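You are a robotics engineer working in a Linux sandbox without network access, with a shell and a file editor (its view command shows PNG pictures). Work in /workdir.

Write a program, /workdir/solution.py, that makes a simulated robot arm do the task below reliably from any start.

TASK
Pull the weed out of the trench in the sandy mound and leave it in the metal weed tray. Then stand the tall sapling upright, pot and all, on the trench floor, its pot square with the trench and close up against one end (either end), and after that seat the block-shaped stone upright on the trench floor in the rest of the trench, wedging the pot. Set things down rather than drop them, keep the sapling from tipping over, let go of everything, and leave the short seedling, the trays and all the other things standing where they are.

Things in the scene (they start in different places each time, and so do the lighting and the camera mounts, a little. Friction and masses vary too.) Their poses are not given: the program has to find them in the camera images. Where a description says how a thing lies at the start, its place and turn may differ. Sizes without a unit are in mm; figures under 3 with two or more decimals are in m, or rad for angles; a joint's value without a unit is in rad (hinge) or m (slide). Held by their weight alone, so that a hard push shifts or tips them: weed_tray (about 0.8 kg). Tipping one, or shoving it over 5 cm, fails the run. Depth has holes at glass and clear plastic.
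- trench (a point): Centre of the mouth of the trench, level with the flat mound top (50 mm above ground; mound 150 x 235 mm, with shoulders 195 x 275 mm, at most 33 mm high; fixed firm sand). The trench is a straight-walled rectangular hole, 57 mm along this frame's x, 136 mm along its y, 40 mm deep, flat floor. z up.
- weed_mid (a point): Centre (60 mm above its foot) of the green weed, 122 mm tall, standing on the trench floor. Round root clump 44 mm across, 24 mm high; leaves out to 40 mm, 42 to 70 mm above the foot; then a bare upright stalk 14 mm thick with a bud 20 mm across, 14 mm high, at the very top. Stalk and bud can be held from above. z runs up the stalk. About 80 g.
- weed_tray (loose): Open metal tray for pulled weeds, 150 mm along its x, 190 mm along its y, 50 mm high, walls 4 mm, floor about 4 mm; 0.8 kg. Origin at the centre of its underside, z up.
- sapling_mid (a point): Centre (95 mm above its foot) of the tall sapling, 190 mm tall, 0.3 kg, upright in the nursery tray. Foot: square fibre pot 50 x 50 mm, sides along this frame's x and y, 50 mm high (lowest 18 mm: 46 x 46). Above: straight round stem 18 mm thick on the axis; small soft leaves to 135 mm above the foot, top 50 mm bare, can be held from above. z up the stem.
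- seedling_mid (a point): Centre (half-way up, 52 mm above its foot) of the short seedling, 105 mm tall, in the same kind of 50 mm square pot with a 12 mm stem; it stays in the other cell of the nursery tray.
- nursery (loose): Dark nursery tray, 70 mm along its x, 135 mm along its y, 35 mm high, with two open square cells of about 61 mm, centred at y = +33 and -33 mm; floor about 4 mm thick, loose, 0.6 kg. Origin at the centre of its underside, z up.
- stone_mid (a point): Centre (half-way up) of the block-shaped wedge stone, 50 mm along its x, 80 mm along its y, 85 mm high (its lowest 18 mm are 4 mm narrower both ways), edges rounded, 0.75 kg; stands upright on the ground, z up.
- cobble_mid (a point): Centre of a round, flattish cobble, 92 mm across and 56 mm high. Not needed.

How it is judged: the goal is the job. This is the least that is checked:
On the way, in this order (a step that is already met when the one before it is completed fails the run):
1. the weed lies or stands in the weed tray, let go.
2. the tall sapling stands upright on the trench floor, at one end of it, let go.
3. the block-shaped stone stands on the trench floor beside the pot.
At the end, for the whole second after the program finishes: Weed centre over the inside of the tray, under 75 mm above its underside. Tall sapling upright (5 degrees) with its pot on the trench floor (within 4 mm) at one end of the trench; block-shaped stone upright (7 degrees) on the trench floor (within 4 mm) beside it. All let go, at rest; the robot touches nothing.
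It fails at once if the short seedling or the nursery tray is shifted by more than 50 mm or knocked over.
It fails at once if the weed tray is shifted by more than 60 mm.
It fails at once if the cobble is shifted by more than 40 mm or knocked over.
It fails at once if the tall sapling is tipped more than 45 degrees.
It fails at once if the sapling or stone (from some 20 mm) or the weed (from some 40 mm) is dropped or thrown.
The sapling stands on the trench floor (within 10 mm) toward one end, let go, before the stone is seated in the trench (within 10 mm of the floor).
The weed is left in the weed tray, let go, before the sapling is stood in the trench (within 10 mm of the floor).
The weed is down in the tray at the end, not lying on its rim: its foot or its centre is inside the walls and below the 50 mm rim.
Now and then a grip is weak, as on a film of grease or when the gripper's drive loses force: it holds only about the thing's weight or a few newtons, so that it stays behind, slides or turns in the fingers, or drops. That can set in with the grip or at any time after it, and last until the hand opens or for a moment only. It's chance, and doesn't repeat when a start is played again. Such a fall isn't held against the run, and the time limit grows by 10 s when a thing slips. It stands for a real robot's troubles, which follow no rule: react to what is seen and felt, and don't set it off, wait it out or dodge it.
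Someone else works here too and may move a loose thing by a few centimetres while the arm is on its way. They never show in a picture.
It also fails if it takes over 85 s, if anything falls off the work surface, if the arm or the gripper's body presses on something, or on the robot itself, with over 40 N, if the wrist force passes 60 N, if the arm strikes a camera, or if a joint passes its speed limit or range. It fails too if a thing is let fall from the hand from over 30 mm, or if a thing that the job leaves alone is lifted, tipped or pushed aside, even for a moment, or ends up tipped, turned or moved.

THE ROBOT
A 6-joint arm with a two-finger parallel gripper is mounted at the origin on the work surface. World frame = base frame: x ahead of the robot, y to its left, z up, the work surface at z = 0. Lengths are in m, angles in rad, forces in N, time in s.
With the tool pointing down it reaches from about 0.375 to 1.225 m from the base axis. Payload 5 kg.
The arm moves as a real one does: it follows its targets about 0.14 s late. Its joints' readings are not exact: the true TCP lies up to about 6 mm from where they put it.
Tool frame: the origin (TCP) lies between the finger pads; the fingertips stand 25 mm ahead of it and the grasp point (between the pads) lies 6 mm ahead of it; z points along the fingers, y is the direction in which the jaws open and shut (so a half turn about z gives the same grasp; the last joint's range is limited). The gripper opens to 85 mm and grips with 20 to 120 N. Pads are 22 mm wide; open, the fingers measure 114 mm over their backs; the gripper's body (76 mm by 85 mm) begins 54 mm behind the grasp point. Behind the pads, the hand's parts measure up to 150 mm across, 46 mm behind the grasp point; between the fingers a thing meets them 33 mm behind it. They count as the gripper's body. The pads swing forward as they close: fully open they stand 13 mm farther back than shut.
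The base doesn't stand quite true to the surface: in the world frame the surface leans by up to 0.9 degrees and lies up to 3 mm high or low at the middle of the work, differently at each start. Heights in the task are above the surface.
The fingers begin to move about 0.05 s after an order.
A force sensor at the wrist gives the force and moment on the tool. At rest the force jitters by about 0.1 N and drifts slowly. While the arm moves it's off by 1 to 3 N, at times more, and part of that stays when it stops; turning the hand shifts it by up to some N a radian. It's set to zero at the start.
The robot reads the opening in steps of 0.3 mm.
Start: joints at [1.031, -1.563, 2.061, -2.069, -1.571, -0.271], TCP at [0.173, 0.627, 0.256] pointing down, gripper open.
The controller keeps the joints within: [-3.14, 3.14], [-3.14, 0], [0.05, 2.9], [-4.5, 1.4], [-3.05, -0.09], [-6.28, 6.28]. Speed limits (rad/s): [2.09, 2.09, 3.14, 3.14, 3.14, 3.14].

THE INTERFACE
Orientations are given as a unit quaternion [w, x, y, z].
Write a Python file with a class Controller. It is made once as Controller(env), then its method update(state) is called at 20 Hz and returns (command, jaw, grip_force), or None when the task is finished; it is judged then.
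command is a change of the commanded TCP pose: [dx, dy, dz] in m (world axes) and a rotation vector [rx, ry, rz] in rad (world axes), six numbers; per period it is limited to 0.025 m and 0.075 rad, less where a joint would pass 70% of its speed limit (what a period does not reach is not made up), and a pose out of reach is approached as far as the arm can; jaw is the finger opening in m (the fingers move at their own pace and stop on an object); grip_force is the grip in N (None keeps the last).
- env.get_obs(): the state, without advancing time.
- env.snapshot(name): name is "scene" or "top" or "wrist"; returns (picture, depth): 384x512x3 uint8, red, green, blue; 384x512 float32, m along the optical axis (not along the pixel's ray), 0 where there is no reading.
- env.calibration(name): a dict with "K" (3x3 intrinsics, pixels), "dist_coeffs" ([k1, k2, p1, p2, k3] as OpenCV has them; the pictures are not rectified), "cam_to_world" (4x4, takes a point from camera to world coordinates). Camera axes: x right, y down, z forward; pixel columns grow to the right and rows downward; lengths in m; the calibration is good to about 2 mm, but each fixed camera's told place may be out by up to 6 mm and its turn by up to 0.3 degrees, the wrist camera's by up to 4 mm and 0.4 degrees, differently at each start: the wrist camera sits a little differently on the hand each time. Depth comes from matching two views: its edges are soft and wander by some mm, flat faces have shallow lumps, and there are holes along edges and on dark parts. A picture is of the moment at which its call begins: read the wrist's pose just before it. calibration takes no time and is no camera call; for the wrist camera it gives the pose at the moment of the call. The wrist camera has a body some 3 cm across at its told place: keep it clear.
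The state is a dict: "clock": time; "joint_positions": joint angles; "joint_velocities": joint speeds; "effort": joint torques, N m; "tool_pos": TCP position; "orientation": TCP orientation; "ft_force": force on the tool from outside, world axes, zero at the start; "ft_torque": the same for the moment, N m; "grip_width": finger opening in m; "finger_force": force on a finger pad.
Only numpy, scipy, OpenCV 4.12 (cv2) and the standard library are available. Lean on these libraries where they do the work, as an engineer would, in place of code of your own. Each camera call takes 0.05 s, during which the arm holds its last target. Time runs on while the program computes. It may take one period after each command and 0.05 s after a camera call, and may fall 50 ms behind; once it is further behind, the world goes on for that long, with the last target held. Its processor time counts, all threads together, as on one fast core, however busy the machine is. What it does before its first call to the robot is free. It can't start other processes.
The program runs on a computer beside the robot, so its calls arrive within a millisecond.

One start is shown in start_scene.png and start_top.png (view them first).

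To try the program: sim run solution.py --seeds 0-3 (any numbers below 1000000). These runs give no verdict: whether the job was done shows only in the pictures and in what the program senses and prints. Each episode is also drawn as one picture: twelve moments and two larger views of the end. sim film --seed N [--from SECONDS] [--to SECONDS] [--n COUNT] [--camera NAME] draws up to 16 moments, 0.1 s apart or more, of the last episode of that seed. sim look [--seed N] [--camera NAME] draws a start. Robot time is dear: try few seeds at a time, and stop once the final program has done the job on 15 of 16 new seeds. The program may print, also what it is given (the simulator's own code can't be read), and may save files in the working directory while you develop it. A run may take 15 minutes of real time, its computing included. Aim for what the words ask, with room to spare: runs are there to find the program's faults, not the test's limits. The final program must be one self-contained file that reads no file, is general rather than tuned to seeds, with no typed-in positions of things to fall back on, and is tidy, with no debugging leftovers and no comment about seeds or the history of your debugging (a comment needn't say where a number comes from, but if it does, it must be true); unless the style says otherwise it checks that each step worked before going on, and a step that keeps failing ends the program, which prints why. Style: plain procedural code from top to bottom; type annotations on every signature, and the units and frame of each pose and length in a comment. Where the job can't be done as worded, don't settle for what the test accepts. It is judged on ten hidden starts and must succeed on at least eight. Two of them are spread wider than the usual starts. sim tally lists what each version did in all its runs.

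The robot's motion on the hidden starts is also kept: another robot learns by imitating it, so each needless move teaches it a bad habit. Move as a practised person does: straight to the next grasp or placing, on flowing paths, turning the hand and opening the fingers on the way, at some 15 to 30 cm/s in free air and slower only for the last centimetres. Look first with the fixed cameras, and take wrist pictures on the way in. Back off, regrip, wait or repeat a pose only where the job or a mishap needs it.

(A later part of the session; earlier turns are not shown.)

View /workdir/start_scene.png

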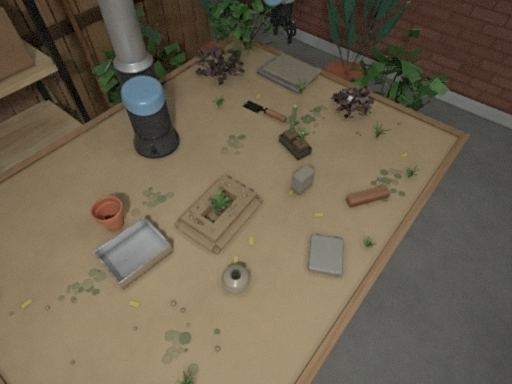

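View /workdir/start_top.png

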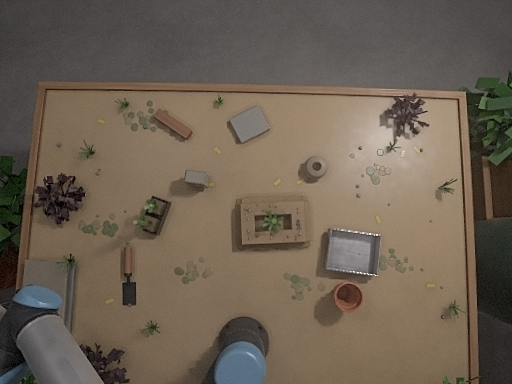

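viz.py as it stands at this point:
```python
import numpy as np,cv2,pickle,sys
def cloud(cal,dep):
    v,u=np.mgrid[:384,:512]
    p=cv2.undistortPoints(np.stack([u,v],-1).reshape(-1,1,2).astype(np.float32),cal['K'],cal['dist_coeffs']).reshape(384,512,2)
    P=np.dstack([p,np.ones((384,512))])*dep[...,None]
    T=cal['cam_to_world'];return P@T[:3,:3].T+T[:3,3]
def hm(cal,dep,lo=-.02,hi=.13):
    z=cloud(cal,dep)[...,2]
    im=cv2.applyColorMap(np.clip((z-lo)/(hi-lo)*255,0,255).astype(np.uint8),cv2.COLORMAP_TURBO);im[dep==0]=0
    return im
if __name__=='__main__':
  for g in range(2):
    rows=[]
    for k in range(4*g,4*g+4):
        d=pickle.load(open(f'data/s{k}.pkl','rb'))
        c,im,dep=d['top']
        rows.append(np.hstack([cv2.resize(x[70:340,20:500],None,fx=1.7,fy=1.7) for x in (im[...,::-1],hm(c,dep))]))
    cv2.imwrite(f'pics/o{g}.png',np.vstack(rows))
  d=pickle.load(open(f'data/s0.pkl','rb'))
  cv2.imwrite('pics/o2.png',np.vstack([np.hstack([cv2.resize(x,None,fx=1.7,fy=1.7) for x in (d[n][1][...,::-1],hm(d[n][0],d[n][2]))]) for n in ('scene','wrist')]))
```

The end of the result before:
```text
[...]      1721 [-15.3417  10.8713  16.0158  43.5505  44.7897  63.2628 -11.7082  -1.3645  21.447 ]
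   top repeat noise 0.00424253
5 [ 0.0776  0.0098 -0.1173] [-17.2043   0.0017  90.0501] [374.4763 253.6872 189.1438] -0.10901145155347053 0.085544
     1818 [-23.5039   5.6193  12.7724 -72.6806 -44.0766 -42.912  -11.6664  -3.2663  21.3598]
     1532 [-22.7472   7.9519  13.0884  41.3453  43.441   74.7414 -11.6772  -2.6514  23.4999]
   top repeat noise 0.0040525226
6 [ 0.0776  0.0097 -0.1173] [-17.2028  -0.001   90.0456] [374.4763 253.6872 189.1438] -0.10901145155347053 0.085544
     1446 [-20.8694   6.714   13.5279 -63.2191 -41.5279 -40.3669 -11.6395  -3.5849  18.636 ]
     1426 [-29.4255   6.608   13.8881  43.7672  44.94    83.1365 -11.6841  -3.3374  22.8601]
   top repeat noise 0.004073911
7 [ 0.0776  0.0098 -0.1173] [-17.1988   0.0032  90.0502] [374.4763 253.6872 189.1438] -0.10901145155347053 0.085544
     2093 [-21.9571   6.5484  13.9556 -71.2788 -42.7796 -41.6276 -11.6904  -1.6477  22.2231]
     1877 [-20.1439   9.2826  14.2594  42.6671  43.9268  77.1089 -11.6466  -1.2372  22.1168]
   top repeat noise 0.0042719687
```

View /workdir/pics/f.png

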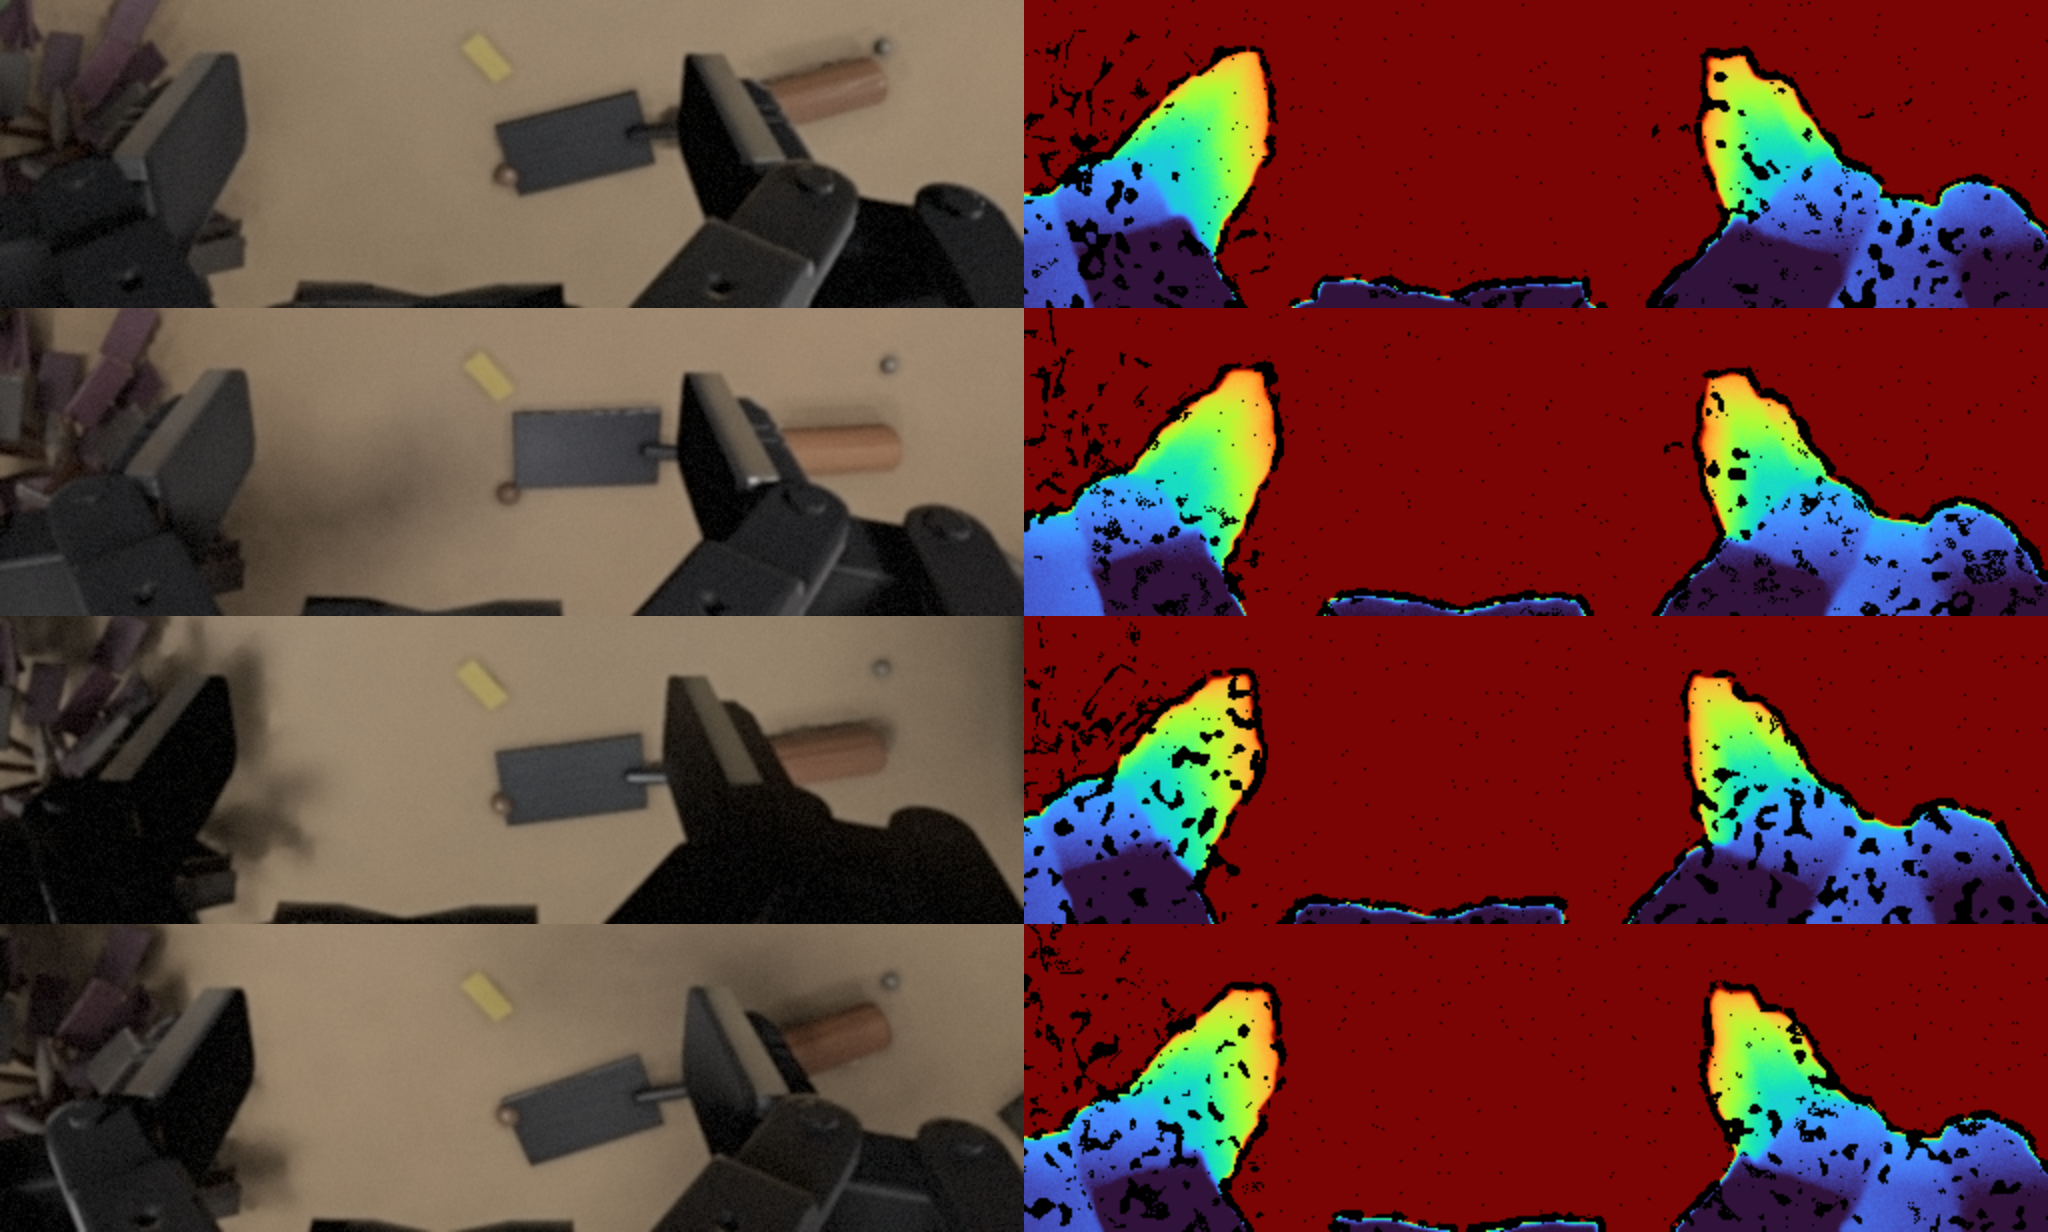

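```bash
cd /workdir; cat > a2.py <<'E'
from viz import *
import time
np.set_printoptions(precision=4,suppress=True,linewidth=150)
def plane(P):
    m=np.abs(P[:,2])<.03
    A=np.c_[P[:,:2],np.ones(len(P))]
    for tol in (.012,.007,.005,.005):
        c=np.linalg.lstsq(A[m],P[m,2],rcond=None)[0];m=np.abs(A@c-P[:,2])<tol
    return c
rows=[]
for k in range(8):
    d=pickle.load(open(f'data/s{k}.pkl','rb'))
    cs=[]
    for n in ('top','scene','wrist'):
        c,im,dep=d[n];P=cloud(c,dep);Q=P[dep>0][::7]
        if n!='wrist':Q=Q[(Q[:,0]>.2)&(Q[:,0]<.95)&(abs(Q[:,1])<.55)]
        cc=plane(Q);cs.append(cc)
        print(k,n,np.degrees(cc[:2]),'z@.6',cc@[.6,0,1], 'z@start',cc@[.17,.63,1])
    out=[]
    for n,cc in zip(('top','scene'),cs):
        c,im,dep=d[n]
        dep2=cv2.resize(dep,None,fx=1,fy=1);P=cloud(c,dep)[dep>0];h=P[:,2]-np.c_[P[:,:2],np.ones(len(P))]@cc
        i=((1.0-P[:,0])/.004).astype(int);j=((.65-P[:,1])/.004).astype(int);m=(i>=0)&(i<190)&(j>=0)&(j<325)
        H=np.full((190,325),-1.);np.maximum.at(H,(i[m],j[m]),h[m])
        x=cv2.applyColorMap(np.clip(H/.2*255,0,255).astype(np.uint8),cv2.COLORMAP_TURBO);x[H==-1]=0
        out.append(cv2.resize(x,None,fx=3,fy=3,interpolation=0))
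    rows.append(np.hstack(out))
cv2.imwrite('pics/f.png',np.vstack(rows[2:5]))
E
python3 a2.py
```

View /workdir/pics/f.png

```text
0 top [ 0.6982 -0.0335] z@.6 0.0015621576032530653 z@start -0.0040460334175946334
0 scene [0.7919 0.1952] z@.6 -0.0016361283404609794 z@start -0.005432817237859375
0 wrist [ 0.6105 -0.1348] z@.6 0.0026379970347189825 z@start -0.0034258459612511298
1 top [0.1025 0.6679] z@.6 -0.0037826536474169373 z@start 0.0027915420293406048
1 scene [-0.0224  0.894 ] z@.6 -0.0007558821821280331 z@start 0.009242479563290084
1 wrist [0.3026 0.2599] z@.6 0.002307546895223593 z@start 0.002894133740289671
2 top [-0.7527  0.2494] z@.6 -0.003641186674571479 z@start 0.004749943697089225
2 scene [-0.658  0.082] z@.6 -0.0018232727238182258 z@start 0.004016696539455228
2 wrist [-0.867  -0.4312] z@.6 0.001885596218565197 z@start 0.003650731022369808
3 top [-0.1802  0.4273] z@.6 0.007595214692625583 z@start 0.013645930930433045
3 scene [-0.2484  0.7364] z@.6 0.00924745389284154 z@start 0.019209062801497485
3 wrist [-0.3742  0.1557] z@.6 0.0033511168377929846 z@start 0.007871997983010734
4 top [-0.0925  0.7341] z@.6 -0.0062585840136934025 z@start 0.002507148209846887
4 scene [-0.1267  0.6603] z@.6 0.004086904281174791 z@start 0.012298474122373757
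4 wrist [0.0089 0.4345] z@.6 -0.0015292955123885068 z@start 0.003181971602348566
5 top [0.5387 0.6694] z@.6 0.008341447696827594 z@start 0.011659659323449194
5 scene [0.1662 0.8468] z@.6 0.0048568396925119505 z@start 0.012920743191024866
5 wrist [0.4193 0.094 ] z@.6 0.007121036020563602 z@start 0.005007048947634858
6 top [-0.5606 -0.0198] z@.6 -0.00014152530934572524 z@start 0.003847888868215037
6 scene [-0.6033  0.2842] z@.6 0.005693639707454171 z@start 0.013346947046638793
6 wrist [-0.8027 -0.2601] z@.6 0.007441151480392174 z@start 0.010605832271881853
7 top [-0.5265 -0.0381] z@.6 -0.004680000915324935 z@start -0.0011475303449181172
7 scene [-0.7431 -0.1169] z@.6 0.0039028901129984995 z@start 0.008194142516831796
7 wrist [-0.6647 -0.5695] z@.6 0.0005479144147768128 z@start -0.0007256642219811722
```

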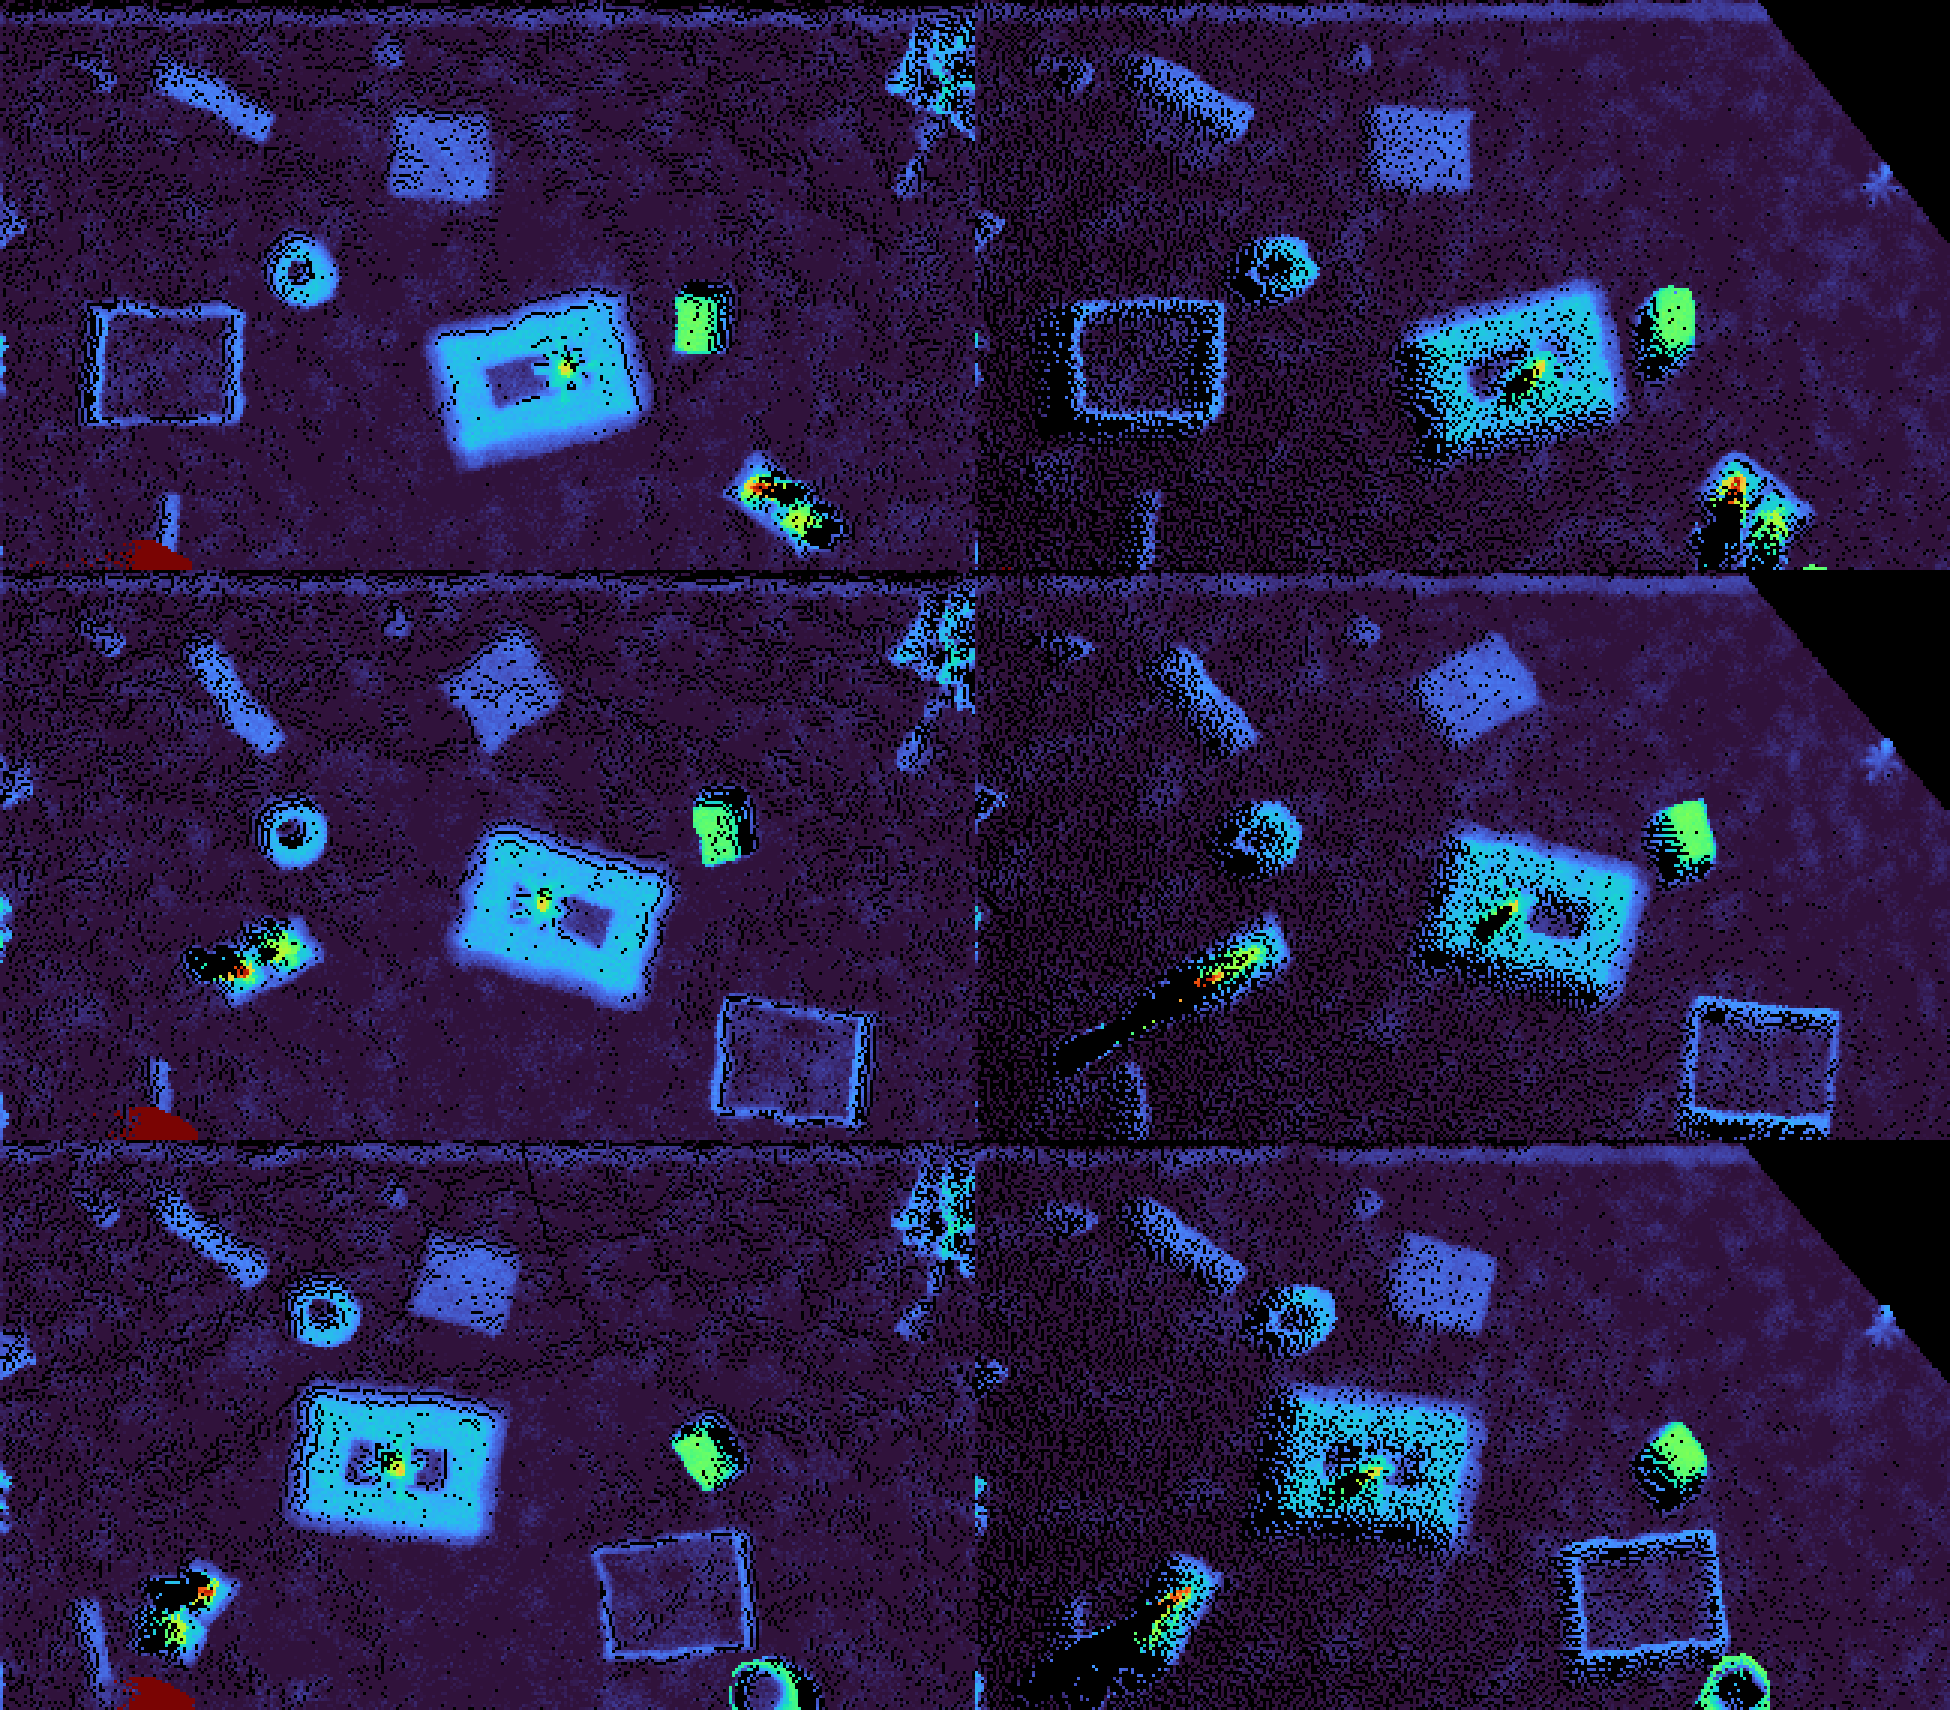

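```bash
cd /workdir; cat > core.py <<'E'
import numpy as np, cv2
from scipy.spatial.transform import Rotation
cv2.setNumThreads(1)
CELL=.006; X0,Y0=.1,-.8; NX,NY=160,267
def rays(cal):
    v,u=np.mgrid[:384,:512].astype(np.float32)
    p=cv2.undistortPoints(np.dstack([u,v]).reshape(-1,1,2),cal['K'],cal['dist_coeffs']).reshape(384,512,2)
    return np.dstack([p,np.ones((384,512),np.float32)])
def plane(P):
    m=np.abs(P[:,2]-np.median(P[:,2]))<.03
    A=np.c_[P[:,:2],np.ones(len(P))]
    for tol in (.012,.007,.005,.005):
        c=np.linalg.lstsq(A[m],P[m,2],rcond=None)[0];m=np.abs(A@c-P[:,2])<tol
    return c
def hmap(P):
    i=np.floor((P[:,0]-X0)/CELL).astype(int);j=np.floor((P[:,1]-Y0)/CELL).astype(int)
    m=(i>=0)&(i<NX)&(j>=0)&(j<NY)
    H=np.full(NX*NY,-1,np.float32);np.maximum.at(H,i[m]*NY+j[m],P[m,2].astype(np.float32));return H.reshape(NX,NY)
def match(H,shape,half):
    n=int(half/CELL);gx,gy=np.mgrid[-n:n+1,-n:n+1]*CELL
    best=(9,)
    for a in np.radians(np.arange(0,180,7.5)):
        x=np.abs(gx*np.cos(a)+gy*np.sin(a));y=np.abs(-gx*np.sin(a)+gy*np.cos(a))
        t,w=shape(x,y);t=(t*w).astype(np.float32);w=w.astype(np.float32)
        s=cv2.matchTemplate(H*H,w,cv2.TM_CCORR)-2*cv2.matchTemplate(H,t,cv2.TM_CCORR)+(t*t).sum()
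        s/= (t*t).sum()
        v,_,(j,i),_=cv2.minMaxLoc(s)
        if v<best[0]:best=(v,X0+(i+n+.5)*CELL,Y0+(j+n+.5)*CELL,a)
    return best
def mound(x,y):
    return np.where((x<.075)&(y<.1175),.05,np.where((x<.095)&(y<.135),.025,0)),((x>.035)|(y>.075))&(x<.115)&(y<.155)
def stone(x,y): return np.where((x<.028)&(y<.043),.085,0),((x<.024)&(y<.039))|(((x>.037)|(y>.052))&(x<.052)&(y<.067))
def tray(x,y):
    d=np.maximum(x-.073,y-.093);return np.where(abs(d)<.007,.03,np.where(d<0,.006,0)),d<.02
def overview(views):
    Hs=[];cs=[]
    for c,dep in views:
        T=c['cam_to_world'].astype(np.float32);P=(rays(c)[dep>0]*dep[dep>0][:,None])@T[:3,:3].T+T[:3,3]
        Q=P[::11];Q=Q[(Q[:,0]>.2)&(Q[:,0]<.95)&(abs(Q[:,1])<.55)]
        cc=plane(Q);cs.append(cc);P[:,2]-=P[:,:2]@cc[:2]+cc[2];Hs.append(hmap(P))
    H=np.where(Hs[0]>-.5,Hs[0],Hs[1]);H=np.where(H>-.5,H,cv2.medianBlur(H,3));H=np.clip(H,0,.3)
    out={k:match(H,f,h) for k,f,h in (('mound',mound,.19),('stone',stone,.085),('tray',tray,.15))}
    Hm=np.maximum(*Hs)
    ground=cv2.blur((abs(Hs[0])<.012).astype(np.float32),(41,41))
    tall=cv2.dilate((Hm>.23).astype(np.uint8),np.ones((9,9)))
    sc=cv2.GaussianBlur(np.clip(Hm-.13,0,1),(0,0),1.2)*(ground>.45)*(tall==0)
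    v,(j,i)=cv2.minMaxLoc(sc)[1::2]
    out['sapling']=(v,X0+(i+.5)*CELL,Y0+(j+.5)*CELL,0)
    return out,H,cs
if __name__=='__main__':
    import pickle,time
    ims=[]
    for k in range(8):
        d=pickle.load(open(f'data/s{k}.pkl','rb'));t=time.time()
        o,H,cs=overview([(d[n][0],d[n][2]) for n in ('top','scene')]);print(k,round(time.time()-t,2),{a:np.round(b,3).tolist() for a,b in o.items()})
        x=cv2.resize(cv2.applyColorMap((np.clip(H/.2,0,1)*255).astype(np.uint8),cv2.COLORMAP_TURBO),None,fx=3,fy=3,interpolation=0)
        for a,b in o.items():
            p=np.array([(b[2]-Y0),(b[1]-X0)])/CELL*3;cv2.circle(x,p.astype(int),5,(255,255,255),1);cv2.line(x,p.astype(int),(p+40*np.array([np.sin(b[3]),np.cos(b[3])])).astype(int),(255,255,255))
        ims.append(x)
    cv2.imwrite('pics/f.png',np.vstack([np.hstack(ims[i:i+2]) for i in range(0,8,2)]))
E
python3 core.py
```

View /workdir/pics/f.png

```text
0 0.12 {'mound': [0.045, 0.577, -0.095, 0.0], 'stone': [0.043, 0.571, 0.367, 0.393], 'tray': [0.301, 0.355, -0.407, 0.131], 'sapling': [0.023, 0.547, 0.223, 0.0]}
1 0.11 {'mound': [0.059, 0.679, 0.007, 2.88], 'stone': [0.064, 0.577, -0.233, 0.262], 'tray': [0.387, 0.421, -0.311, 0.0], 'sapling': [0.025, 0.391, 0.277, 0.0]}
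2 0.1 {'mound': [0.043, 0.499, -0.065, 0.262], 'stone': [0.014, 0.577, -0.281, 1.571], 'tray': [0.367, 0.511, 0.427, 0.0], 'sapling': [0.032, 0.349, -0.365, 0.0]}
3 0.1 {'mound': [0.042, 0.541, -0.101, 2.88], 'stone': [0.025, 0.649, -0.305, 1.963], 'tray': [0.289, 0.343, -0.401, 3.011], 'sapling': [0.03, 0.463, 0.325, 0.0]}
4 0.1 {'mound': [0.051, 0.565, 0.121, 3.011], 'stone': [0.018, 0.577, -0.287, 2.094], 'tray': [0.255, 0.391, -0.251, 0.131], 'sapling': [0.024, 0.397, 0.379, 0.0]}
5 0.1 {'mound': [0.039, 0.535, -0.065, 3.011], 'stone': [0.033, 0.619, -0.353, 2.749], 'tray': [0.627, 0.361, 0.355, 3.011], 'sapling': [0.03, 0.343, -0.317, 0.0]}
6 0.1 {'mound': [0.05, 0.493, -0.071, 3.011], 'stone': [0.025, 0.649, -0.275, 0.0], 'tray': [0.304, 0.385, -0.347, 0.131], 'sapling': [0.031, 0.415, 0.379, 0.0]}
7 0.1 {'mound': [0.041, 0.607, 0.079, 2.88], 'stone': [0.025, 0.613, -0.293, 2.487], 'tray': [0.46, 0.523, 0.433, 3.011], 'sapling': [0.033, 0.433, -0.341, 0.0]}
```

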